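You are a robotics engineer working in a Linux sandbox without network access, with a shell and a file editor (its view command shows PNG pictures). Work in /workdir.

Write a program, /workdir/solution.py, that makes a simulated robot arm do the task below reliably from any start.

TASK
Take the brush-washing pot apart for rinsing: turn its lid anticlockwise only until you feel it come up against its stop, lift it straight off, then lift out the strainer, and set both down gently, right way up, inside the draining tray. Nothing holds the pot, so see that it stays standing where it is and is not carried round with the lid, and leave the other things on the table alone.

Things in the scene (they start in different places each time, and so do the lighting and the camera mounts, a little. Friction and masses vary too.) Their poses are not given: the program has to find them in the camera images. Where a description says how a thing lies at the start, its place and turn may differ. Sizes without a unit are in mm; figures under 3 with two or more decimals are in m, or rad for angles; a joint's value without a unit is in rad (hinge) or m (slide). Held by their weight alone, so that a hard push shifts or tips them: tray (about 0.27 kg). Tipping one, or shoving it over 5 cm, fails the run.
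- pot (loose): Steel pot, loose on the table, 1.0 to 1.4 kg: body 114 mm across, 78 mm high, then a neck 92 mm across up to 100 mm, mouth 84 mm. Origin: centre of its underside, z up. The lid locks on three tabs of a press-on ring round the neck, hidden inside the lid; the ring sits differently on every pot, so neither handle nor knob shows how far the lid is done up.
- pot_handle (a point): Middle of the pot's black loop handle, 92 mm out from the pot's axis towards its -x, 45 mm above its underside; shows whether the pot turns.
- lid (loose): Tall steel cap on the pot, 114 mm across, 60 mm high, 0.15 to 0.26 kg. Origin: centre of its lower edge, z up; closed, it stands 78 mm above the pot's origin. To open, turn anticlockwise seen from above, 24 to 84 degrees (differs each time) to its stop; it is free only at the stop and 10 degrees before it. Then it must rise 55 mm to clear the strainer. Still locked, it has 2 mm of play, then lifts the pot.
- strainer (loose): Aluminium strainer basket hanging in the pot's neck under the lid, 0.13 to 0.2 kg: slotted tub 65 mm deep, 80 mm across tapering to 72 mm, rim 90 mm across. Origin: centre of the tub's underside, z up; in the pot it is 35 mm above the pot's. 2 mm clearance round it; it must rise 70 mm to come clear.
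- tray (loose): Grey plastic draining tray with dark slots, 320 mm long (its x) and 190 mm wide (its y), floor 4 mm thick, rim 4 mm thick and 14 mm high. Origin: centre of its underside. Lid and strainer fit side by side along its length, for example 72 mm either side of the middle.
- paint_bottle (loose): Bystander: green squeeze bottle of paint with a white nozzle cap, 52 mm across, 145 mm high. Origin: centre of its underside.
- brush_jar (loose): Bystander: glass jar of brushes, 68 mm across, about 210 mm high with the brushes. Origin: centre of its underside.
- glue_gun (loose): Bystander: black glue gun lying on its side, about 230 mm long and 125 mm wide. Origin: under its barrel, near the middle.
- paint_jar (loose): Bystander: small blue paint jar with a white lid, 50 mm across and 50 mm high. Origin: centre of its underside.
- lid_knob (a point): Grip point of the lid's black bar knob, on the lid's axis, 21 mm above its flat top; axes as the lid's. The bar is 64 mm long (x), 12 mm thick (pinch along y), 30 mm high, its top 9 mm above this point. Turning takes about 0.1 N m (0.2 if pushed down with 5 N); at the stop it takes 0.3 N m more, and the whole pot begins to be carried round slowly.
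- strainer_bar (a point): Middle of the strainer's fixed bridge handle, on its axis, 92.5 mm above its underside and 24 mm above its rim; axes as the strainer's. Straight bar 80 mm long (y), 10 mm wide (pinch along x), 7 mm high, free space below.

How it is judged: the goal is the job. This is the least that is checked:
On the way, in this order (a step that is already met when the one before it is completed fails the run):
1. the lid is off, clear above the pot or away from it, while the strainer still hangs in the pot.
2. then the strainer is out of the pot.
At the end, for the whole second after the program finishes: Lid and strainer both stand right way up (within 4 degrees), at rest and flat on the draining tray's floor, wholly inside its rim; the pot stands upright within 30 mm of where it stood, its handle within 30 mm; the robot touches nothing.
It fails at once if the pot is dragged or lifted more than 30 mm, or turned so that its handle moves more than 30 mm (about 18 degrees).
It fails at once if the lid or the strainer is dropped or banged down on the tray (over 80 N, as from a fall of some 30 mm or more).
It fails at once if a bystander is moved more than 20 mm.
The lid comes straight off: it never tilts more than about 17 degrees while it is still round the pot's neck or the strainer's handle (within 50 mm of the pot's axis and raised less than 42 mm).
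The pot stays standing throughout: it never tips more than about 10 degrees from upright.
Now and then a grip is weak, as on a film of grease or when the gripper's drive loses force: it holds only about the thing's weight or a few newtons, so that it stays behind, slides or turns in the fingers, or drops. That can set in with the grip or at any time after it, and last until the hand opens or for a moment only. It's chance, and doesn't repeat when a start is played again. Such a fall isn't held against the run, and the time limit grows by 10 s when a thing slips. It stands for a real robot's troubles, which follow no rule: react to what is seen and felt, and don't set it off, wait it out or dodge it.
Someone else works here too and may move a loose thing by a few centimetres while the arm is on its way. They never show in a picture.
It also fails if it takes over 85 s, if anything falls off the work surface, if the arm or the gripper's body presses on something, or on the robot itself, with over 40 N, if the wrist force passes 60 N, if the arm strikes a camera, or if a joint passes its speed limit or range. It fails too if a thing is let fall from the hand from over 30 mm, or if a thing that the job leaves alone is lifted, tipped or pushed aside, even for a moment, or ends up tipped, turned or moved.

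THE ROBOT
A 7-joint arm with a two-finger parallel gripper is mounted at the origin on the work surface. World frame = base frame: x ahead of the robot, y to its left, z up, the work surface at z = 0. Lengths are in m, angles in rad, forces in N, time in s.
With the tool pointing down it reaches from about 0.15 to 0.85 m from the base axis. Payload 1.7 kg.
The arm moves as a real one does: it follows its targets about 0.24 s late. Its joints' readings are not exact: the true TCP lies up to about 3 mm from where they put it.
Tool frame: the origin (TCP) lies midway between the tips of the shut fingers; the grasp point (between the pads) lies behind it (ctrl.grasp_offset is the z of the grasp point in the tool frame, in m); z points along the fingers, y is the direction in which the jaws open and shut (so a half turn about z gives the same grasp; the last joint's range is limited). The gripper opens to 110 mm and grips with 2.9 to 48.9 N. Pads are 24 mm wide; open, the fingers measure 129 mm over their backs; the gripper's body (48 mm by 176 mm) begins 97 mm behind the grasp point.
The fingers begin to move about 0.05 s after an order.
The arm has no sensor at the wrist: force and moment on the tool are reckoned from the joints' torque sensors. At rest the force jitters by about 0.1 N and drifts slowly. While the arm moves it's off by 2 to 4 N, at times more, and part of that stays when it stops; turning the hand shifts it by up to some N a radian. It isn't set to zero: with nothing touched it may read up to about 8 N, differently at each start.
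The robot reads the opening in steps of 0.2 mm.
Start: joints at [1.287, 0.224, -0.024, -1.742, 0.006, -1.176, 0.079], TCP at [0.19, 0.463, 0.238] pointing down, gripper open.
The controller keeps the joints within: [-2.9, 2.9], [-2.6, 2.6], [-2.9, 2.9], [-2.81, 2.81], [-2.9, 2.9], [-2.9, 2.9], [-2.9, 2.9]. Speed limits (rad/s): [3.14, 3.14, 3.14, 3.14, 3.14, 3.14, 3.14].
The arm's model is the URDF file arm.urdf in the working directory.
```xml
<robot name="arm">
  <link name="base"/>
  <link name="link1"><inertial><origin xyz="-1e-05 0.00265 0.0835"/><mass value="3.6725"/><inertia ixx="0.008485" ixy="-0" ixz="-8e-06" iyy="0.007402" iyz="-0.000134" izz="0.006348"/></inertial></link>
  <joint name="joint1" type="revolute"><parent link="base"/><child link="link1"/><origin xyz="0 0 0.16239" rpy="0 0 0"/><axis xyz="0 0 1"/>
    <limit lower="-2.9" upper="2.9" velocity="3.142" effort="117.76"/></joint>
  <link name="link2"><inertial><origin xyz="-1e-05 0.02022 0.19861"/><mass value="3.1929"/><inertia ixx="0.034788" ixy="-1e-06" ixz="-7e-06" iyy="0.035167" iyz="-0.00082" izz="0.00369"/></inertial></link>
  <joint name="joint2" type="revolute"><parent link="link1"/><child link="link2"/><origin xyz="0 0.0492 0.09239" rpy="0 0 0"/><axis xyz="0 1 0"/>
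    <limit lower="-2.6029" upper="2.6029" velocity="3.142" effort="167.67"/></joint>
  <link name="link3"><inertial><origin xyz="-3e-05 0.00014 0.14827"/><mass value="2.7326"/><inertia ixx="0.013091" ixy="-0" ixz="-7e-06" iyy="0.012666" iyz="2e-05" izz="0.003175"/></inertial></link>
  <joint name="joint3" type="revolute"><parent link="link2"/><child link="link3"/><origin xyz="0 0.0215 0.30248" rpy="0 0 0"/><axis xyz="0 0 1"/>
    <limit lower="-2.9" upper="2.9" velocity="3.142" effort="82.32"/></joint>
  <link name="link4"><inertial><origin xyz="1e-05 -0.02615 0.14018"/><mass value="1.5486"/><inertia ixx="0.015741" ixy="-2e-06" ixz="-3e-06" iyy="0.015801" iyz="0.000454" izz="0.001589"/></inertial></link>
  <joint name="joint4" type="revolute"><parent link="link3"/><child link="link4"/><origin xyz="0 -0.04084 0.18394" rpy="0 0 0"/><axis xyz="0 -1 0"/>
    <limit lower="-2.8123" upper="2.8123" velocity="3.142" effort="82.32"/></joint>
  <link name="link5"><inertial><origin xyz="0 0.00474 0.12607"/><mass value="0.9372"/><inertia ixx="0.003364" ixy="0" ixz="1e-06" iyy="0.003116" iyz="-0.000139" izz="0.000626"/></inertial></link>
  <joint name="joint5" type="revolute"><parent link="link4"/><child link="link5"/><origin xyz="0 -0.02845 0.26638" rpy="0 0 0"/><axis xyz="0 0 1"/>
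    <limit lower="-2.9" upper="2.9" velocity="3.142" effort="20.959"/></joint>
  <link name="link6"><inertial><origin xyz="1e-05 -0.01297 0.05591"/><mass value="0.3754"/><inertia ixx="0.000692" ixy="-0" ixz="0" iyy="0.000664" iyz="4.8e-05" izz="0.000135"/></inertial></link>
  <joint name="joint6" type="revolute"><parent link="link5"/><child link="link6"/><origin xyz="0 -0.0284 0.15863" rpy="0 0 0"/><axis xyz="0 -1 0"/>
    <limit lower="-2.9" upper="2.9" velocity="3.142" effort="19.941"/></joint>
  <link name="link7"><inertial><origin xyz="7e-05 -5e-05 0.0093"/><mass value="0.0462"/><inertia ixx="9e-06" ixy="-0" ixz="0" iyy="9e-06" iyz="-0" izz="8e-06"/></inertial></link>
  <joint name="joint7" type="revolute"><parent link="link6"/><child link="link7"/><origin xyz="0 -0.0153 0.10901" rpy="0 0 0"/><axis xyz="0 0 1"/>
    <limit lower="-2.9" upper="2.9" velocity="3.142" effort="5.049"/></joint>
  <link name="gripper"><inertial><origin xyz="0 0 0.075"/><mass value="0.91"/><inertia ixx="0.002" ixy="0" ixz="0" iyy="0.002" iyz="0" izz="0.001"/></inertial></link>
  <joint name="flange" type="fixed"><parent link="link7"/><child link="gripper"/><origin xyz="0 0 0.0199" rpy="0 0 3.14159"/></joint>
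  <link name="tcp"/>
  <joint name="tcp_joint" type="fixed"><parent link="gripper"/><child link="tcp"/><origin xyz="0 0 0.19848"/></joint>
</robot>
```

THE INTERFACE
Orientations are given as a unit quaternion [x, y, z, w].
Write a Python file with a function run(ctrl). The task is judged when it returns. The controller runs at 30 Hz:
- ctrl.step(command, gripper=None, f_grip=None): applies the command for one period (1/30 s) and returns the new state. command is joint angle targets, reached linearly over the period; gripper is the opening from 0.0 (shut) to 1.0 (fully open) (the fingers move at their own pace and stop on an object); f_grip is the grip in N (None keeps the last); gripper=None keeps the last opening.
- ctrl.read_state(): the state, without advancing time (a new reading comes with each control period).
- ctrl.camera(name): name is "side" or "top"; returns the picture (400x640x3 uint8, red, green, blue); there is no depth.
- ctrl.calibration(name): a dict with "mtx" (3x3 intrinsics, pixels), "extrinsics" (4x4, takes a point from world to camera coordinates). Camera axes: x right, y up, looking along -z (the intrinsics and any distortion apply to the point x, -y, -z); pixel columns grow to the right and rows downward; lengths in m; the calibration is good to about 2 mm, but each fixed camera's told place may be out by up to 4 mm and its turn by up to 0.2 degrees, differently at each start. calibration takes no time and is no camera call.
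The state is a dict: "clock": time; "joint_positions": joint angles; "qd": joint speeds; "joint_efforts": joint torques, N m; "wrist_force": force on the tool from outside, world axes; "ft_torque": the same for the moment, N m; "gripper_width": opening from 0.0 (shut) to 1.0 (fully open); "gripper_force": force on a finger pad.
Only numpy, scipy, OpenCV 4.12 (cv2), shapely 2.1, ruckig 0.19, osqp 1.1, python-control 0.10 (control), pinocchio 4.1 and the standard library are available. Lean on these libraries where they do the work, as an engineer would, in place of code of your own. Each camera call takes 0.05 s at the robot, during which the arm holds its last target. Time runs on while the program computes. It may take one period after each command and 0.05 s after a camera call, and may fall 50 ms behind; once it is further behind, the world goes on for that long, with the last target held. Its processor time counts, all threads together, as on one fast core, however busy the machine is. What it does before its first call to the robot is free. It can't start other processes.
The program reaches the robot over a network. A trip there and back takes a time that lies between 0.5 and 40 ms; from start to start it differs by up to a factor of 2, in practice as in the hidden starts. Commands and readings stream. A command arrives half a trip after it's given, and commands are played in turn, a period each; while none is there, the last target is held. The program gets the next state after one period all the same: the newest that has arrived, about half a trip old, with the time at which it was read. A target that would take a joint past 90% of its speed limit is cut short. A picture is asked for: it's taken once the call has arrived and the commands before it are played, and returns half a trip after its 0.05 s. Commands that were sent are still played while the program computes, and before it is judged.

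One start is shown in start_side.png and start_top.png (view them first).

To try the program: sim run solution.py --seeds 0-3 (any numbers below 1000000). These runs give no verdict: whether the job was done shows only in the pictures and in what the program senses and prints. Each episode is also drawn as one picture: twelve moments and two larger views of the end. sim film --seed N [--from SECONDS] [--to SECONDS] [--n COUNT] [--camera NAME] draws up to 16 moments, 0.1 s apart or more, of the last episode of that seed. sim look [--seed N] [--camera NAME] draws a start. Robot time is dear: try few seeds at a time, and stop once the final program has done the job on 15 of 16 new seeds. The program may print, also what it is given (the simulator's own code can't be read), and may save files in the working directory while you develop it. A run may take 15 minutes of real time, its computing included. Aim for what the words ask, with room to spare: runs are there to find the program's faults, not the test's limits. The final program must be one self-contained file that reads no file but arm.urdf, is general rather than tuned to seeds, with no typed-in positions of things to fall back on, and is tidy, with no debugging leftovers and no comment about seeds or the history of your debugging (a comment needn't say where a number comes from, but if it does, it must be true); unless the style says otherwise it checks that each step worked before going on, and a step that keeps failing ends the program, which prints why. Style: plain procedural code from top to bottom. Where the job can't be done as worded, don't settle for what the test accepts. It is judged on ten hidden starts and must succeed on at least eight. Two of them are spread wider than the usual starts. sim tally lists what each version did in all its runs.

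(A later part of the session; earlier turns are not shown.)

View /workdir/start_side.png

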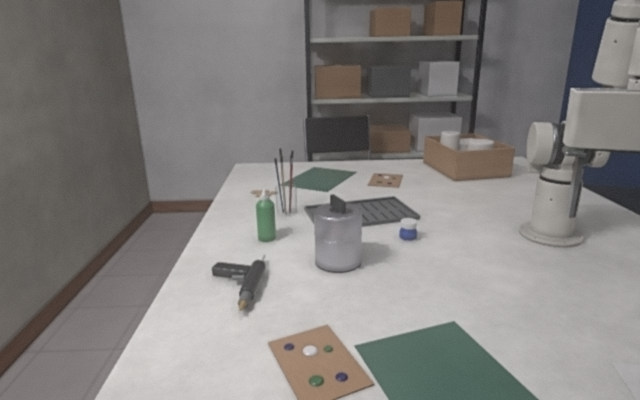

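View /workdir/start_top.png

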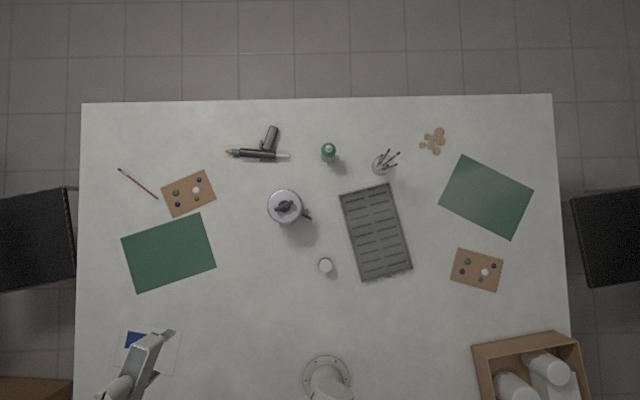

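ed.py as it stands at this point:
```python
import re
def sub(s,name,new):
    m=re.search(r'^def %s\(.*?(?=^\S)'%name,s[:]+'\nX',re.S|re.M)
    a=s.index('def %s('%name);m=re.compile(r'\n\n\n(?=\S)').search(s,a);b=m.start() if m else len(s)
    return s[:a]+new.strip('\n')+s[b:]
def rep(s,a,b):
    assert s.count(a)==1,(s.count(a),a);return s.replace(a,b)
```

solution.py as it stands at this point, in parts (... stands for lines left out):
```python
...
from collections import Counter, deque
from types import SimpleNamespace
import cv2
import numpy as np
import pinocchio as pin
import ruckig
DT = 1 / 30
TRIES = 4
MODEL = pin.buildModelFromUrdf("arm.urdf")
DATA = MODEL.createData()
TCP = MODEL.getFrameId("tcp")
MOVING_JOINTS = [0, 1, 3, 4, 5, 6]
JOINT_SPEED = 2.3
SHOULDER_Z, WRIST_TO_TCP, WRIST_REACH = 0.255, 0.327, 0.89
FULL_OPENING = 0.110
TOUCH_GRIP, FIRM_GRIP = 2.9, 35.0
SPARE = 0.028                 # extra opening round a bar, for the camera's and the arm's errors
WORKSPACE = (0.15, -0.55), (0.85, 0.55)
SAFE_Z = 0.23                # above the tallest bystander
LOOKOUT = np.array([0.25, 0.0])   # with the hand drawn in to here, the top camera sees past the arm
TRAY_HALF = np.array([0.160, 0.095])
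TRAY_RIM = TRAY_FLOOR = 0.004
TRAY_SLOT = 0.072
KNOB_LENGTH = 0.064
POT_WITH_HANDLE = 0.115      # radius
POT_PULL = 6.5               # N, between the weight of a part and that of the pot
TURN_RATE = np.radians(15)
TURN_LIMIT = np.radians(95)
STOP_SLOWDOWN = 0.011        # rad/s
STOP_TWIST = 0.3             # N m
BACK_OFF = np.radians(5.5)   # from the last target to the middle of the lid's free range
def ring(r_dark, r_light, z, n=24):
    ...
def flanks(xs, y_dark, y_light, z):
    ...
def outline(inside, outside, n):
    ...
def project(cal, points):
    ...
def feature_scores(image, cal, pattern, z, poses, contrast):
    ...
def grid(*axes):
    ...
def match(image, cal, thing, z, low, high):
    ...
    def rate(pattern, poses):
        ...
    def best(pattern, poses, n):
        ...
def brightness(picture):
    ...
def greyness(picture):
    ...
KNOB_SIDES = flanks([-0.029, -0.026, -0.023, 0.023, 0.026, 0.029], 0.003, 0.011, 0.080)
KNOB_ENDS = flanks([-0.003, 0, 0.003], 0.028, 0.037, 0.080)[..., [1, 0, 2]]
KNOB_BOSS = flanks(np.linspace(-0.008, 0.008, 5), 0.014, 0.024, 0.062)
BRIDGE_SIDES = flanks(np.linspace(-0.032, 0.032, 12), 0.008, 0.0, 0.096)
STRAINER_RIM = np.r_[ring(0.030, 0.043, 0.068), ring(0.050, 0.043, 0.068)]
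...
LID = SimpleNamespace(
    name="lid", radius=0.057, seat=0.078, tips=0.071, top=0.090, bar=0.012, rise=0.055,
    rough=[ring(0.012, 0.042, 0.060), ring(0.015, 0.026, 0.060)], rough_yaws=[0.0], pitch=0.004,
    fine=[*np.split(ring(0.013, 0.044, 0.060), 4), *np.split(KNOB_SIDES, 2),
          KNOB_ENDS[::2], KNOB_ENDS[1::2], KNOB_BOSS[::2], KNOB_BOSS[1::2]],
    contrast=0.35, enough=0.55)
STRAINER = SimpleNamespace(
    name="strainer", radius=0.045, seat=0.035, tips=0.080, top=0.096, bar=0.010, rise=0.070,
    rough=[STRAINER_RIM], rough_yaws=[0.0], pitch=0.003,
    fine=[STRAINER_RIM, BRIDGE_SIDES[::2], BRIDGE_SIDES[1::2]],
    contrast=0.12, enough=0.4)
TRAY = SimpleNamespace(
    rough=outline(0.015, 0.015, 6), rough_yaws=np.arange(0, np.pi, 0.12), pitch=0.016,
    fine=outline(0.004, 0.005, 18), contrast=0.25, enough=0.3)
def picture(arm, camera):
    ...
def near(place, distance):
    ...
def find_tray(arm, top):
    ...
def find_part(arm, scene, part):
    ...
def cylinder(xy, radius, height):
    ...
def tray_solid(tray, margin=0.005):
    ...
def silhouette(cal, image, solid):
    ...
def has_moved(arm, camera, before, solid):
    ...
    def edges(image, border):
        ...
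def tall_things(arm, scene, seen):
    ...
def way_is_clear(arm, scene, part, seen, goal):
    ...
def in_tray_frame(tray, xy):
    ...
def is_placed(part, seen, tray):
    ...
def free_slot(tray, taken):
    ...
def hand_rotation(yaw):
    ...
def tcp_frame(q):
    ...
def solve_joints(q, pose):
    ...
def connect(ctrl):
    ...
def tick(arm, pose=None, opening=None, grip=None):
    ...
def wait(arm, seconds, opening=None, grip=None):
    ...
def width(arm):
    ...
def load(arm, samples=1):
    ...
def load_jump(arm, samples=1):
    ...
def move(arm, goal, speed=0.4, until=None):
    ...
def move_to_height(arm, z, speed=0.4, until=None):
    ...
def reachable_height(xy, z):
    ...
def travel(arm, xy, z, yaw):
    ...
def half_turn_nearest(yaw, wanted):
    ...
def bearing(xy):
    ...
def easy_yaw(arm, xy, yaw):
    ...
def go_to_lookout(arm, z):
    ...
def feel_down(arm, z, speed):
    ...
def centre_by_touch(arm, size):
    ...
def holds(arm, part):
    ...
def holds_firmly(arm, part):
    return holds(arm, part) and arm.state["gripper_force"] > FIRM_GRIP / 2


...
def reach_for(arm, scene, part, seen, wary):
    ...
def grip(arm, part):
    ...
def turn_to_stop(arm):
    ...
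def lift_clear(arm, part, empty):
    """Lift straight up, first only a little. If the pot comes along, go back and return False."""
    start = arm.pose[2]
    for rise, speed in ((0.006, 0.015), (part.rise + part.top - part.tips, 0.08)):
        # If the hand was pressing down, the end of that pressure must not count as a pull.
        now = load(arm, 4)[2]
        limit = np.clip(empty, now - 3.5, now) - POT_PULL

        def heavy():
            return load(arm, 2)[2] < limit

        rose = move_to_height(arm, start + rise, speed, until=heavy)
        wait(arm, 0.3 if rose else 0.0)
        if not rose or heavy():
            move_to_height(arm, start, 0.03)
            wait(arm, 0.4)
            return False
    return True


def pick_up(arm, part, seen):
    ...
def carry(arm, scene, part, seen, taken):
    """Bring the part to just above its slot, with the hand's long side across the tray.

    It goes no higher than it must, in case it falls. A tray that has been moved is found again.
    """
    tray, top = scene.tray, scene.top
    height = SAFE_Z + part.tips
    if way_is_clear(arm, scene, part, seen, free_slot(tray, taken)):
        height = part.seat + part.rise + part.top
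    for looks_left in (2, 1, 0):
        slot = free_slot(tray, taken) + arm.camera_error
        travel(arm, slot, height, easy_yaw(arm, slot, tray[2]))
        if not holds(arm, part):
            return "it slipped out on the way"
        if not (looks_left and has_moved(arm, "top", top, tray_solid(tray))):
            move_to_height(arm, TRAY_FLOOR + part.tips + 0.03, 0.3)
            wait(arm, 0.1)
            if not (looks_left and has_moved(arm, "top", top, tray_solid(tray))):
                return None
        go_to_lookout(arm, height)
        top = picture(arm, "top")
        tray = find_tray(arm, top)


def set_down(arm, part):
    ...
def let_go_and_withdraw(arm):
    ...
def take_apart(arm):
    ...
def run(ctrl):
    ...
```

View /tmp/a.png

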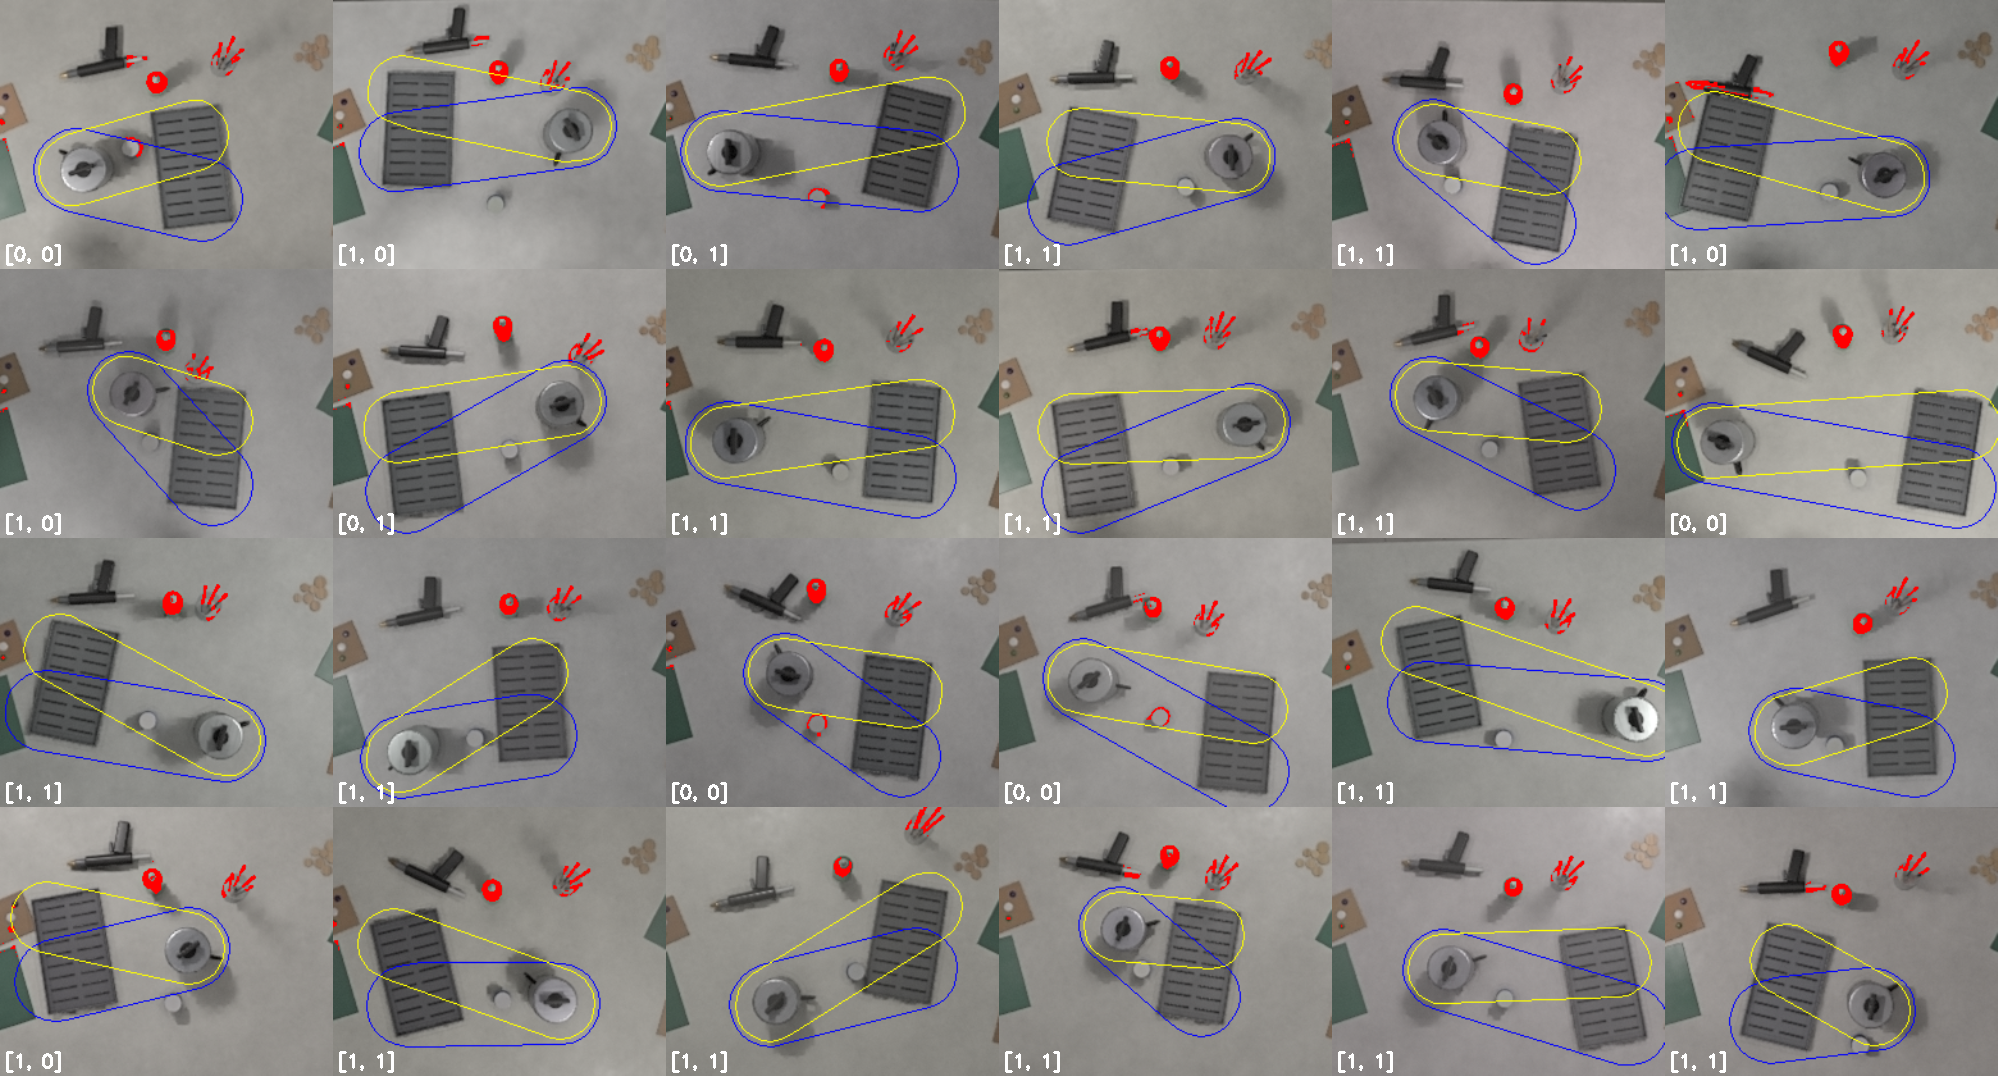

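```bash
cd /workdir; python - <<'E'
from ed import *
s=open('solution.py').read()
s=rep(s,"> FIRM_GRIP / 2","> 0.8 * FIRM_GRIP")
s=rep(s,"move_to_height(arm, start, 0.03)","move_to_height(arm, start, 0.015, until=lambda: load(arm)[2] > empty + 10)")
s=rep(s,"        go_to_lookout(arm, height)\n","        height = SAFE_Z + part.tips\n        go_to_lookout(arm, height)\n")
open('solution.py','w').write(s)
E
cat solution.py; awk 'length>105' solution.py
```

```text
"""Take the brush-washing pot apart and stand its lid and strainer in the draining tray.

Each round looks at the table, fetches the first part that is not yet in the tray and sets it
down there. A part that slips or is moved is therefore simply found again in the next round.
Steps return None when they worked and otherwise a few words on what went wrong.
A hand pose is (x, y, z, yaw) of the TCP, the fingers pointing down.
"""
from collections import Counter, deque
from types import SimpleNamespace

import cv2
import numpy as np
import pinocchio as pin
import ruckig

DT = 1 / 30
TRIES = 4

MODEL = pin.buildModelFromUrdf("arm.urdf")
DATA = MODEL.createData()
TCP = MODEL.getFrameId("tcp")
MOVING_JOINTS = [0, 1, 3, 4, 5, 6]
JOINT_SPEED = 2.3
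SHOULDER_Z, WRIST_TO_TCP, WRIST_REACH = 0.255, 0.327, 0.89
FULL_OPENING = 0.110
TOUCH_GRIP, FIRM_GRIP = 2.9, 35.0
SPARE = 0.028                 # extra opening round a bar, for the camera's and the arm's errors

WORKSPACE = (0.15, -0.55), (0.85, 0.55)
SAFE_Z = 0.23                # above the tallest bystander
LOOKOUT = np.array([0.25, 0.0])   # with the hand drawn in to here, the top camera sees past the arm

TRAY_HALF = np.array([0.160, 0.095])
TRAY_RIM = TRAY_FLOOR = 0.004
TRAY_SLOT = 0.072
KNOB_LENGTH = 0.064
POT_WITH_HANDLE = 0.115      # radius
POT_PULL = 6.5               # N, between the weight of a part and that of the pot

TURN_RATE = np.radians(15)
TURN_LIMIT = np.radians(95)
STOP_SLOWDOWN = 0.011        # rad/s
STOP_TWIST = 0.3             # N m
BACK_OFF = np.radians(5.5)   # from the last target to the middle of the lid's free range


# ---------------------------------------------------------------- seeing
# A pattern is a list of features; a feature is an array of point pairs (dark, light) in the
# thing's own frame, x along its bar. A pose (x, y, yaw) scores by how many pairs show that contrast.

def ring(r_dark, r_light, z, n=24):
    a = np.arange(n) * 2 * np.pi / n
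    return np.array([[[r * np.cos(t), r * np.sin(t), z] for r in (r_dark, r_light)] for t in a])


def flanks(xs, y_dark, y_light, z):
    return np.array([[[x, s * y_dark, z], [x, s * y_light, z]] for x in xs for s in (-1, 1)])


def outline(inside, outside, n):
    """The tray's edge, as two features: its long sides and its ends."""
    hx, hy = TRAY_HALF
    sides = flanks(np.linspace(-0.9, 0.9, n) * hx, hy - inside, hy + outside, 0.008)
    ends = flanks(np.linspace(-0.85, 0.85, n * 2 // 3) * hy, hx - inside, hx + outside, 0.008)
    return [sides, ends[..., [1, 0, 2]]]


def project(cal, points):
    """Homogeneous pixel coordinates of world points."""
    cam = points @ cal["extrinsics"][:3, :3].T + cal["extrinsics"][:3, 3]
    return (cam * [1, -1, -1]) @ cal["mtx"].T


def feature_scores(image, cal, pattern, z, poses, contrast):
    """Score in -1..1 of every feature (rows) at every pose (columns)."""
    x, y, yaw = poses.T
    c, s = np.cos(yaw), np.sin(yaw)
    terms = np.column_stack([x, y, c, s, np.ones_like(x)]).astype(np.float32)
    origin = project(cal, np.zeros(3))
    ex, ey, ez = (project(cal, np.eye(3)) - origin)[:, :, None]
    scores = []
    for feature in pattern:
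        px, py, pz = feature.reshape(-1, 3).T
        one = np.ones_like(px)
        gains = np.stack([ex * one, ey * one, ex * px + ey * py, ey * px - ex * py,
                          origin[:, None] + ez * (pz + z)], 1).astype(np.float32)
        parts = []
        for chunk in np.array_split(terms, len(terms) // 4000 + 1):
            u, v, w = chunk @ gains
            level = cv2.remap(image, u / w, v / w, cv2.INTER_LINEAR, borderMode=cv2.BORDER_REPLICATE)
            parts.append(np.tanh((level[:, 1::2] - level[:, ::2]) / contrast).mean(1))
        scores.append(np.concatenate(parts))
    return np.array(scores)


def grid(*axes):
    return np.stack(np.meshgrid(*axes, indexing="ij"), -1).reshape(-1, len(axes))


def match(image, cal, thing, z, low, high):
    """Best pose of a thing standing at height z inside a rectangle, and its weakest feature's score."""
    def rate(pattern, poses):
        return feature_scores(image, cal, pattern, z, poses, thing.contrast)

    def best(pattern, poses, n):
        return poses[np.argsort(-rate(pattern, poses).sum(0))[:n]]

    places = [np.arange(a, b, thing.pitch) for a, b in zip(low, high)]
    poses = best(thing.rough, grid(*places, thing.rough_yaws), 40)
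    if len(thing.rough_yaws) == 1:
        poses = (poses[:, None] + grid([0], [0], np.arange(0, np.pi, 0.1))).reshape(-1, 3)
    step = np.array([thing.pitch, thing.pitch, 0.1]) / 2
    around = grid(*[[-1, 0, 1]] * 3)
    for keep in (40, 20, 10, 5, 2, 1):
        poses = (best(thing.fine, poses, keep)[:, None] + around * step).reshape(-1, 3)
        step *= 0.6
    pose = best(thing.fine, poses, 1)
    return pose[0], rate(thing.fine, pose).min()


def brightness(picture):
    return np.log(picture.mean(2) + 5).astype(np.float32)


def greyness(picture):
    """Brightness in which coloured things count as light, leaving only the grey ones dark."""
    soft = cv2.blur(picture, (3, 3))
    tint = np.log(soft + 5) - np.log(np.median(soft[::8, ::8], (0, 1)) + 5)
    colour = np.clip((np.ptp(tint, axis=2) - 0.15) * 6, 0, 1.2)
    return brightness(picture) + colour.astype(np.float32)


KNOB_SIDES = flanks([-0.029, -0.026, -0.023, 0.023, 0.026, 0.029], 0.003, 0.011, 0.080)
KNOB_ENDS = flanks([-0.003, 0, 0.003], 0.028, 0.037, 0.080)[..., [1, 0, 2]]
KNOB_BOSS = flanks(np.linspace(-0.008, 0.008, 5), 0.014, 0.024, 0.062)
BRIDGE_SIDES = flanks(np.linspace(-0.032, 0.032, 12), 0.008, 0.0, 0.096)
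STRAINER_RIM = np.r_[ring(0.030, 0.043, 0.068), ring(0.050, 0.043, 0.068)]

# seat: height of the underside when in the pot; tips, top: height above the underside of the
# gripping fingertips and of the bar's top; bar: its thickness; rise: the lift that frees the part.
# The rough pattern is tried every pitch metres, then the fine one has to score enough.
LID = SimpleNamespace(
    name="lid", radius=0.057, seat=0.078, tips=0.071, top=0.090, bar=0.012, rise=0.055,
    rough=[ring(0.012, 0.042, 0.060), ring(0.015, 0.026, 0.060)], rough_yaws=[0.0], pitch=0.004,
    fine=[*np.split(ring(0.013, 0.044, 0.060), 4), *np.split(KNOB_SIDES, 2),
          KNOB_ENDS[::2], KNOB_ENDS[1::2], KNOB_BOSS[::2], KNOB_BOSS[1::2]],
    contrast=0.35, enough=0.55)
STRAINER = SimpleNamespace(
    name="strainer", radius=0.045, seat=0.035, tips=0.080, top=0.096, bar=0.010, rise=0.070,
    rough=[STRAINER_RIM], rough_yaws=[0.0], pitch=0.003,
    fine=[STRAINER_RIM, BRIDGE_SIDES[::2], BRIDGE_SIDES[1::2]],
    contrast=0.12, enough=0.4)
TRAY = SimpleNamespace(
    rough=outline(0.015, 0.015, 6), rough_yaws=np.arange(0, np.pi, 0.12), pitch=0.016,
    fine=outline(0.004, 0.005, 18), contrast=0.25, enough=0.3)


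def picture(arm, camera):
    return np.mean([arm.ctrl.camera(camera) for _ in range(2)], axis=0, dtype=np.float32)


def near(place, distance):
    return place[:2] - distance, place[:2] + distance


def find_tray(arm, top):
    pose, score = match(greyness(top), arm.cal["top"], TRAY, 0.0, *WORKSPACE)
    if score < TRAY.enough:
        raise RuntimeError("the tray is not to be seen")
    return pose


def find_part(arm, scene, part):
    """The best sighting of an upright part: in the pot, in the tray or anywhere on the table."""
    places = [(part.seat, WORKSPACE, part.enough)]
    if scene.pot is not None:
        # Out among the other things there are more look-alikes, so more is asked there.
        places = [(part.seat, near(scene.pot, 0.05), part.enough),
                  (TRAY_FLOOR, near(scene.tray, 0.15), part.enough),
                  (0.0, WORKSPACE, 1.25 * part.enough)]
    image, sightings = brightness(scene.top), []
    for z, region, enough in places:
        pose, score = match(image, arm.cal["top"], part, z, *region)
        in_pot = z == part.seat
        if score > enough and (in_pot or np.linalg.norm(pose[:2] - scene.pot) > 0.075):
            sightings.append(SimpleNamespace(xy=pose[:2], yaw=pose[2], z=z, in_pot=in_pot, score=score))
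    if not sightings:
        raise RuntimeError(f"the {part.name} is not to be seen standing upright")
    return max(sightings, key=lambda seen: seen.score)


def cylinder(xy, radius, height):
    return np.r_[ring(radius, radius, 0.0), ring(radius, radius, height)][:, 0] + [*xy, 0]


def tray_solid(tray, margin=0.005):
    hx, hy = TRAY_HALF + margin
    return grid([-hx, hx], [-hy, hy], [0]) @ hand_rotation(tray[2]) + [*tray[:2], 0.008]


def silhouette(cal, image, solid):
    """Mask of the pixels covered by a convex solid, which is given by points on its edges."""
    pixels = project(cal, solid)
    hull = cv2.convexHull((pixels[:, :2] / pixels[:, 2:]).astype(np.int32))
    return cv2.fillConvexPoly(np.zeros(image.shape[:2], np.uint8), hull, 1)


def has_moved(arm, camera, before, solid):
    """Whether what filled a solid in an earlier picture now lies somewhere else."""
    mask = silhouette(arm.cal[camera], before, solid)
    left, top, columns, rows = cv2.boundingRect(mask)
    slack = 20

    def edges(image, border):
        size = columns + 2 * border, rows + 2 * border
        patch = cv2.getRectSubPix(brightness(image), size, (left + columns / 2, top + rows / 2))
        return cv2.GaussianBlur(patch, (0, 0), 1) - cv2.GaussianBlur(patch, (0, 0), 2)

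    fit = cv2.matchTemplate(edges(picture(arm, camera), slack), edges(before, 0), cv2.TM_CCOEFF_NORMED,
                            mask=mask[top:top + rows, left:left + columns])
    return fit[slack, slack] < max(fit.max() - 0.05, 0.15)


def tall_things(arm, scene, seen):
    """Mask of what looks like the tall bystanders in the top picture: the bottle and the brushes."""
    red, green, blue = cv2.split(cv2.blur(scene.top, (3, 3)))
    tint = (green + 1) / (red + blue + 2)
    tint /= np.median(tint)
    mats = cv2.morphologyEx(np.uint8(tint > 1.06), cv2.MORPH_OPEN, np.ones((25, 25)))
    bottle = (tint > 1.1) & (cv2.dilate(mats, np.ones((31, 31))) == 0)

    # Brushes are a bunch of thin dark lines on bare table; the paint jar's blue edge hardly counts.
    level = brightness(scene.top[..., 2:])
    beside = cv2.morphologyEx(level, cv2.MORPH_CLOSE, np.ones((5, 5)))
    table = np.log(cv2.medianBlur(np.uint8(blue), 61) + 5.0)
    lines = (beside - level > 0.12) & (beside > table - 0.15)
    for known in (tray_solid(scene.tray, 0.012), cylinder(scene.pot, POT_WITH_HANDLE, 0.07),
                  cylinder(seen.xy, 0.07, LID.seat + LID.top)):
        lines &= silhouette(arm.cal["top"], scene.top, known) == 0
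    bunch = cv2.boxFilter(np.float32(lines), -1, (25, 25), normalize=False) > 48
    return bottle | (lines & (cv2.dilate(np.uint8(bunch), np.ones((25, 25))) > 0))


def way_is_clear(arm, scene, part, seen, goal):
    radius = part.radius + 0.035
    path = np.r_[cylinder(seen.xy, radius, SAFE_Z), cylinder(goal, radius, SAFE_Z)]
    suspect = tall_things(arm, scene, seen)
    return np.count_nonzero(suspect & silhouette(arm.cal["top"], scene.top, path)) < 3


def in_tray_frame(tray, xy):
    return (xy - tray[:2]) @ hand_rotation(tray[2])[:2, :2]


def is_placed(part, seen, tray):
    """Well inside the rim, and far enough towards one end to leave the other end free."""
    offset = np.abs(in_tray_frame(tray, seen.xy))
    inside = np.all(offset + part.radius < TRAY_HALF - TRAY_RIM - 0.008)
    return not seen.in_pot and inside and offset[0] > 0.04


def free_slot(tray, taken):
    """The place in the tray away from the other part, or else the one nearer to the robot."""
    along = TRAY_SLOT * hand_rotation(tray[2])[:2, 0]
    slots = tray[:2] + along, tray[:2] - along
    if taken is None:
        return min(slots, key=np.linalg.norm)
    return max(slots, key=lambda slot: np.linalg.norm(slot - taken))


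# ---------------------------------------------------------------- moving and feeling

def hand_rotation(yaw):
    c, s = np.cos(yaw), np.sin(yaw)
    return np.array([[c, s, 0], [s, -c, 0], [0, 0, -1]])


def tcp_frame(q):
    pin.framesForwardKinematics(MODEL, DATA, q)
    return DATA.oMf[TCP].copy()


def solve_joints(q, pose):
    q = q.copy()
    for _ in range(20):
        frame = tcp_frame(q)
        error = np.r_[pose[:3] - frame.translation, pin.log3(hand_rotation(pose[3]) @ frame.rotation.T)]
        if np.abs(error).max() < 1e-6:
            return q
        jacobian = pin.computeFrameJacobian(MODEL, DATA, q, TCP, pin.LOCAL_WORLD_ALIGNED)
        q[MOVING_JOINTS] += np.linalg.solve(jacobian[:, MOVING_JOINTS], error)
    raise RuntimeError(f"the hand cannot reach {pose.round(3)}")


def connect(ctrl):
    state = ctrl.read_state()
    q = np.array(state["joint_positions"])
    frame = tcp_frame(q)
    pose = np.r_[frame.translation, np.arctan2(frame.rotation[1, 0], frame.rotation[0, 0])]
    return SimpleNamespace(ctrl=ctrl, state=state, q=q, pose=pose, loads=deque(maxlen=16),
                           cal={name: ctrl.calibration(name) for name in ("top", "side")},
                           camera_error=np.zeros(2), turned=False)


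def tick(arm, pose=None, opening=None, grip=None):
    if pose is not None:
        arm.pose = np.array(pose, float)
        arm.q = solve_joints(arm.q, arm.pose)
    arm.state = arm.ctrl.step(arm.q, None if opening is None else opening / FULL_OPENING, grip)
    arm.loads.append(np.r_[arm.state["wrist_force"], arm.state["ft_torque"][2]])


def wait(arm, seconds, opening=None, grip=None):
    for _ in range(round(seconds / DT)):
        tick(arm, opening=opening, grip=grip)


def width(arm):
    return arm.state["gripper_width"] * FULL_OPENING


def load(arm, samples=1):
    """Force (x, y, z) and twist about the vertical, averaged over the newest readings."""
    return np.mean(list(arm.loads)[-samples:], axis=0)


def load_jump(arm, samples=1):
    """The load against what it was a moment ago, which takes out the sensors' offset and drift."""
    return load(arm, samples) - np.median(list(arm.loads)[:-4], axis=0)


def move(arm, goal, speed=0.4, until=None):
    """Move the hand in a straight line. Returns False if until() ended the move early."""
    request = ruckig.InputParameter(4)
    request.current_position, request.target_position = arm.pose.tolist(), list(goal)
    request.max_velocity = [speed] * 3 + [2.0]
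    request.max_acceleration = [1.0] * 3 + [6.0]
    request.max_jerk = [6.0] * 3 + [40.0]
    request.synchronization = ruckig.Synchronization.Phase
    path = ruckig.Trajectory(4)
    ruckig.Ruckig(4).calculate(request, path)
    t = 0.0
    while t < path.duration:
        ahead = solve_joints(arm.q, np.array(path.at_time(min(t + DT, path.duration))[0]))
        t += DT / max(1.0, np.abs(ahead - arm.q).max() / (JOINT_SPEED * DT))
        tick(arm, path.at_time(min(t, path.duration))[0])
        if until and until():
            return False
    return True


def move_to_height(arm, z, speed=0.4, until=None):
    return move(arm, np.r_[arm.pose[:2], z, arm.pose[3]], speed, until)


def reachable_height(xy, z):
    headroom = np.sqrt(max(WRIST_REACH ** 2 - xy @ xy, 0.0))
    return min(z, SHOULDER_Z + headroom - WRIST_TO_TCP)


def travel(arm, xy, z, yaw):
    """Rise to height z, then cross over to xy."""
    if arm.pose[2] < z:
        move_to_height(arm, reachable_height(arm.pose[:2], z))
    move(arm, np.r_[xy, reachable_height(xy, z), yaw])


def half_turn_nearest(yaw, wanted):
    return wanted + (yaw - wanted + np.pi / 2) % np.pi - np.pi / 2


def bearing(xy):
    return np.arctan2(xy[1], xy[0])


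def easy_yaw(arm, xy, yaw):
    """Of the two equal grasps, the one that needs least turning within the last joint's range."""
    return half_turn_nearest(yaw, np.clip(arm.pose[3], bearing(xy) - 1, bearing(xy) + 1))


def go_to_lookout(arm, z):
    travel(arm, LOOKOUT, z, easy_yaw(arm, LOOKOUT, 0.0))
    wait(arm, 0.15)


def feel_down(arm, z, speed):
    """Lower the hand to height z. On a touch before that, take the pressure off and return True."""
    if move_to_height(arm, z, speed, until=lambda: load_jump(arm)[2] > 6):
        return False
    touched = tcp_frame(np.array(arm.state["joint_positions"])).translation[2]
    tick(arm, np.r_[arm.pose[:2], touched + 0.0005, arm.pose[3]])
    return True


def centre_by_touch(arm, size):
    """Close lightly until a finger touches, and shift the hand so that both would touch at once."""
    axis = hand_rotation(arm.pose[3])[:, 1]
    for _ in range(4):
        wait(arm, 0.45, grip=TOUCH_GRIP)
        opening, push, pad = width(arm), 0.0, 0.0
        while pad < 2 and not (pad > 0.2 and abs(push) > 0.5):
            opening -= 0.0008
            if opening < size - 0.008:
                return "the fingers did not meet its bar"
            tick(arm, opening=opening)
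            push, pad = load_jump(arm)[:3] @ axis, arm.state["gripper_force"]
        offset = max(width(arm) - size, 0.0) / 2
        tick(arm, opening=max(width(arm), size + 0.006) + 0.002)
        move(arm, arm.pose + np.r_[np.sign(push) * offset * axis, 0], 0.05)
        if offset < 0.002:
            return None
    return "the hand would not centre on its bar"


def holds(arm, part):
    return abs(width(arm) - part.bar) < 0.002


def holds_firmly(arm, part):
    return holds(arm, part) and arm.state["gripper_force"] > 0.8 * FIRM_GRIP


# ---------------------------------------------------------------- the steps of the job

def reach_for(arm, scene, part, seen, wary):
    """Bring the open fingers to either side of the part's bar, centred on it."""
    xy = seen.xy + arm.camera_error
    lid_on_pot = part is LID and seen.in_pot
    if lid_on_pot:
        grip_yaw = half_turn_nearest(seen.yaw, bearing(xy) - TURN_LIMIT / 2)
    else:
        grip_yaw = easy_yaw(arm, xy, seen.yaw)
    # The knob's ends are felt first, so that the hand will turn about the lid's own axis.
    ends_first = lid_on_pot and not arm.turned
    if ends_first:
        yaw, size = half_turn_nearest(grip_yaw + np.pi / 2, bearing(xy)), KNOB_LENGTH
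    else:
        yaw, size = grip_yaw, part.bar

    tick(arm, opening=size + SPARE, grip=FIRM_GRIP)
    travel(arm, xy, SAFE_Z, yaw)
    move_to_height(arm, max(seen.z + part.top, 2 * part.radius) + 0.015, 0.25)
    wait(arm, 0.2)
    body = cylinder(seen.xy, part.radius + 0.015, seen.z + part.tips / 2)
    if wary and has_moved(arm, "side", scene.side, body):
        return "it was moved while the arm was on its way"
    if wary and has_moved(arm, "top", scene.top, tray_solid(scene.tray)):
        return "the tray was moved while the arm was on its way"
    if feel_down(arm, seen.z + part.tips, 0.022):
        move_to_height(arm, arm.pose[2] + 0.006)
    if problem := centre_by_touch(arm, size):
        return problem

    if ends_first:
        wait(arm, 0.15, opening=size + SPARE)
        move(arm, np.r_[arm.pose[:3], grip_yaw])
        wait(arm, 0.2)
        wait(arm, 0.1, opening=part.bar + SPARE)
        if problem := centre_by_touch(arm, part.bar):
            return problem
        if np.linalg.norm(arm.pose[:2] - seen.xy) < SPARE / 2:
            arm.camera_error = arm.pose[:2] - seen.xy
    return None


def grip(arm, part):
    """Pinch the bar afresh and take the part's weight. Returns the upward force felt empty-handed.

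    Raised by 1 mm the lid hangs within its play, where it turns with hardly any friction.
    """
    wait(arm, 0.3, opening=part.bar + 0.008)
    empty = load(arm, 3)[2]
    wait(arm, 0.25, opening=0.0, grip=5.0)
    wait(arm, 0.15, grip=FIRM_GRIP)
    move_to_height(arm, arm.pose[2] + 0.001)
    wait(arm, 0.45)
    return empty


def turn_to_stop(arm):
    """Turn the lid anticlockwise until it meets its stop, then ease back a little.

    The twist reading wanders as the arm moves, so the stop is felt chiefly by the last joint,
    which is checked for an instant when the load comes on. A failing grip also ends the turn.
    """
    start, fastest = arm.pose[3], 0.0
    while arm.pose[3] - start < TURN_LIMIT and arm.q[6] > -2.8:
        tick(arm, arm.pose + [0, 0, 0, TURN_RATE * DT])
        speed = -arm.state["qd"][6]
        fastest = max(fastest, speed)
        checked = min(fastest, TURN_RATE) - speed > STOP_SLOWDOWN
        if checked or load_jump(arm, 2)[3] < -STOP_TWIST or not holds_firmly(arm, LID):
            for _ in range(3):
                tick(arm, arm.pose - [0, 0, 0, BACK_OFF / 3])
            wait(arm, 0.45)
            return
    raise RuntimeError("no stop was felt within the lid's travel")


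def lift_clear(arm, part, empty):
    """Lift straight up, first only a little. If the pot comes along, go back and return False."""
    start = arm.pose[2]
    for rise, speed in ((0.006, 0.015), (part.rise + part.top - part.tips, 0.08)):
        # If the hand was pressing down, the end of that pressure must not count as a pull.
        now = load(arm, 4)[2]
        limit = np.clip(empty, now - 3.5, now) - POT_PULL

        def heavy():
            return load(arm, 2)[2] < limit

        rose = move_to_height(arm, start + rise, speed, until=heavy)
        wait(arm, 0.3 if rose else 0.0)
        if not rose or heavy():
            move_to_height(arm, start, 0.015, until=lambda: load(arm)[2] > empty + 10)
            wait(arm, 0.4)
            return False
    return True


def pick_up(arm, part, seen):
    """Grip, unlock and lift. The lid is turned only while it is known to be locked."""
    lid_on_pot = part is LID and seen.in_pot
    locked = lid_on_pot and not arm.turned
    empty = grip(arm, part)
    for _ in range(8):
        if not holds_firmly(arm, part):
            empty = grip(arm, part)
        elif locked:
            turn_to_stop(arm)
            locked, arm.turned = False, True
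        elif lift_clear(arm, part, empty):
            return None if holds(arm, part) else "it stayed behind when lifted"
        else:
            locked = lid_on_pot
    return "it does not come free" if holds_firmly(arm, part) else "the grip stays weak"


def carry(arm, scene, part, seen, taken):
    """Bring the part to just above its slot, with the hand's long side across the tray.

    It goes no higher than it must, in case it falls. A tray that has been moved is found again.
    """
    tray, top = scene.tray, scene.top
    height = SAFE_Z + part.tips
    if way_is_clear(arm, scene, part, seen, free_slot(tray, taken)):
        height = part.seat + part.rise + part.top
    for looks_left in (2, 1, 0):
        slot = free_slot(tray, taken) + arm.camera_error
        travel(arm, slot, height, easy_yaw(arm, slot, tray[2]))
        if not holds(arm, part):
            return "it slipped out on the way"
        if not (looks_left and has_moved(arm, "top", top, tray_solid(tray))):
            move_to_height(arm, TRAY_FLOOR + part.tips + 0.03, 0.3)
            wait(arm, 0.1)
            if not (looks_left and has_moved(arm, "top", top, tray_solid(tray))):
                return None
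        height = SAFE_Z + part.tips
        go_to_lookout(arm, height)
        top = picture(arm, "top")
        tray = find_tray(arm, top)


def set_down(arm, part):
    floor = TRAY_FLOOR + part.tips
    wait(arm, 0.15)
    if not holds(arm, part):
        return "it slipped out over the tray"
    if not feel_down(arm, floor + 0.003, 0.018):
        feel_down(arm, floor - 0.008, 0.008)
    wait(arm, 0.2)
    return None


def let_go_and_withdraw(arm):
    wait(arm, 0.3, opening=max(width(arm), 0.036))
    go_to_lookout(arm, SAFE_Z)


def take_apart(arm):
    scene, tries = SimpleNamespace(pot=None), Counter()
    while True:
        scene.top, scene.side = picture(arm, "top"), picture(arm, "side")
        scene.tray = find_tray(arm, scene.top)
        taken = None
        for part in (LID, STRAINER):
            seen = find_part(arm, scene, part)
            if seen.in_pot:
                scene.pot = seen.xy
            if not is_placed(part, seen, scene.tray):
                break
            taken = seen.xy
        else:
            return

        if tries[part.name] == TRIES:
            raise RuntimeError(f"the {part.name} is still not in the tray after {TRIES} tries")
        tries[part.name] += 1
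        problem = (reach_for(arm, scene, part, seen, wary=tries[part.name] <= 2)
                   or pick_up(arm, part, seen)
                   or carry(arm, scene, part, seen, taken)
                   or set_down(arm, part))
        print(f"{arm.state['clock']:.1f} s, {part.name}: {problem or 'set down in the tray'}")
        let_go_and_withdraw(arm)


def run(ctrl):
    try:
        take_apart(connect(ctrl))
        print("Done: lid and strainer stand in the tray.")
    except RuntimeError as why:
        print(f"Giving up: {why}.")
```

```bash
cd /workdir; python - <<'E'
from ed import *
s=open('solution.py').read()
s=rep(s,'''    if not feel_down(arm, floor + 0.003, 0.018):
        feel_down(arm, floor - 0.008, 0.008)
''','''    if feel_down(arm, floor + 0.003, 0.018):
        wait(arm, 0.5)   # an early touch has to be felt a second time
    feel_down(arm, floor - 0.008, 0.008)
''')
s=rep(s,'''    if not sightings:
        raise RuntimeError(f"the {part.name} is not to be seen standing upright")
    return max(sightings, key=lambda seen: seen.score)''','''    return max(sightings, key=lambda seen: seen.score, default=None)''')
s=sub(s,'find_tray','''
def look_for_tray(arm):
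    """A picture from the top camera and the tray's pose in it."""
    for _ in range(TRIES):
        top = picture(arm, "top")
        pose, score = match(greyness(top), arm.cal["top"], TRAY, 0.0, *WORKSPACE)
        if score > TRAY.enough:
            return top, pose
    raise RuntimeError("the tray is not to be seen")
''')
s=rep(s,'''        top = picture(arm, "top")
        tray = find_tray(arm, top)
''','''        top, tray = look_for_tray(arm)
''')
s=sub(s,'take_apart','''
def take_apart(arm):
    scene, tries = SimpleNamespace(pot=None), Counter()
    while True:
        scene.top, scene.tray = look_for_tray(arm)
        scene.side = picture(arm, "side")
        taken = None
        for part in (LID, STRAINER):
            seen = find_part(arm, scene, part)
            if seen is None or not is_placed(part, seen, scene.tray):
                break
            taken = seen.xy
        else:
            return

        if tries[part.name] == TRIES:
            raise RuntimeError(f"the {part.name} is still not in the tray after {TRIES} tries")
        tries[part.name] += 1
        if seen is None:
            print(f"{arm.state['clock']:.1f} s, {part.name}: not to be seen standing upright")
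            wait(arm, 0.5)
            continue
        if seen.in_pot:
            scene.pot = seen.xy
        problem = (reach_for(arm, scene, part, seen, wary=tries[part.name] <= 2)
                   or pick_up(arm, part, seen)
                   or carry(arm, scene, part, seen, taken)
                   or set_down(arm, part))
        print(f"{arm.state['clock']:.1f} s, {part.name}: {problem or 'set down in the tray'}")
        let_go_and_withdraw(arm)
''')
s=rep(s,"which is checked for an instant","which slows for an instant");s=s.replace("checked =","slowed =").replace("if checked or","if slowed or")
s=rep(s,"SPARE = 0.028                 #","SPARE = 0.028                #")
s=rep(s,'''LOOKOUT = np.array([0.25, 0.0])   # with the hand drawn in to here, the top camera sees past the arm''','''LOOKOUT = np.array([0.25, 0.0])  # with the hand drawn in to here, the top camera sees past the arm''')
s=rep(s,'''    """Bring the open fingers to either side of the part's bar, centred on it."""''','''    """Bring the open fingers to either side of the part's bar, centred on it.

    If wary, it first makes sure that part and tray are still where they were seen.
    """''')
s=rep(s,"    for feature in pattern:\n        px","    for feature in pattern:\n        # A point's homogeneous pixel coordinates are linear in the pose's terms.\n        px")
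open('solution.py','w').write(s)
E
sim run solution.py --seeds 100-107
```

```text
seed 100: ran (50.53 s, 0.17 s of it while the program computed)
  peaks (forces smoothed over 0.04 s; joint_speed as a share of its limit): {'wrist_N': 9.58, 'joint_speed': 0.62}
  printed:
    25.4 s, lid: set down in the tray
    28.2 s, lid: not to be seen standing upright
    44.9 s, strainer: set down in the tray
    48.2 s, lid: not to be seen standing upright
    Done: lid and strainer stand in the tray.
seed 101: ran (70.62 s, 0.15 s of it while the program computed)
  peaks (forces smoothed over 0.04 s; joint_speed as a share of its limit): {'wrist_N': 17.34, 'joint_speed': 0.73}
  printed:
    29.8 s, lid: it does not come free
    48.3 s, lid: set down in the tray
    66.4 s, strainer: set down in the tray
    Done: lid and strainer stand in the tray.
seed 102: ran (52.29 s, 0.13 s of it while the program computed)
  peaks (forces smoothed over 0.04 s; joint_speed as a share of its limit): {'wrist_N': 11.07, 'joint_speed': 0.73}; upsets: ['tray was moved 26 mm at 20.1 s']
  printed:
    28.5 s, lid: set down in the tray
    48.0 s, strainer: set down in the tray
    Done: lid and strainer stand in the tray.
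seed 103: ran (53.15 s, 0.14 s of it while the program computed)
  peaks (forces smoothed over 0.04 s; joint_speed as a share of its limit): {'wrist_N': 16.49, 'joint_speed': 0.72}; upsets: ['tray was moved 18 mm at 1.5 s']
  printed:
    3.0 s, lid: the tray was moved while the arm was on its way
    30.7 s, lid: set down in the tray
    48.9 s, strainer: set down in the tray
    Done: lid and strainer stand in the tray.
seed 104: ran (49.1 s, 0.17 s of it while the program computed)
  peaks (forces smoothed over 0.04 s; joint_speed as a share of its limit): {'wrist_N': 10.41, 'joint_speed': 0.62}
  printed:
    26.2 s, lid: set down in the tray
    44.7 s, strainer: set down in the tray
    Done: lid and strainer stand in the tray.
seed 105: ran (55.8 s, 0.14 s of it while the program computed)
  peaks (forces smoothed over 0.04 s; joint_speed as a share of its limit): {'wrist_N': 16.23, 'joint_speed': 0.73}; upsets: ['tray was moved 29 mm at 23.2 s']
  printed:
    31.9 s, lid: set down in the tray
    51.1 s, strainer: set down in the tray
    Done: lid and strainer stand in the tray.
seed 106: ran (48.98 s, 0.13 s of it while the program computed)
  peaks (forces smoothed over 0.04 s; joint_speed as a share of its limit): {'wrist_N': 9.67, 'joint_speed': 0.62}
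  printed:
    24.1 s, lid: set down in the tray
    44.4 s, strainer: set down in the tray
    Done: lid and strainer stand in the tray.
seed 107: ran (48.86 s, 0.15 s of it while the program computed)
  peaks (forces smoothed over 0.04 s; joint_speed as a share of its limit): {'wrist_N': 9.79, 'joint_speed': 0.62}
  printed:
    26.4 s, lid: set down in the tray
    44.5 s, strainer: set down in the tray
    Done: lid and strainer stand in the tray.
seed 100 drawn, picture: /workdir/pics/film_44_100.png
seed 101 drawn, picture: /workdir/pics/film_44_101.png
seed 102 drawn, picture: /workdir/pics/film_44_102.png
seed 103 drawn, picture: /workdir/pics/film_44_103.png
seed 104 drawn, picture: /workdir/pics/film_44_104.png
seed 105 drawn, picture: /workdir/pics/film_44_105.png
seed 106 drawn, picture: /workdir/pics/film_44_106.png
seed 107 drawn, picture: /workdir/pics/film_44_107.png
8 run
```

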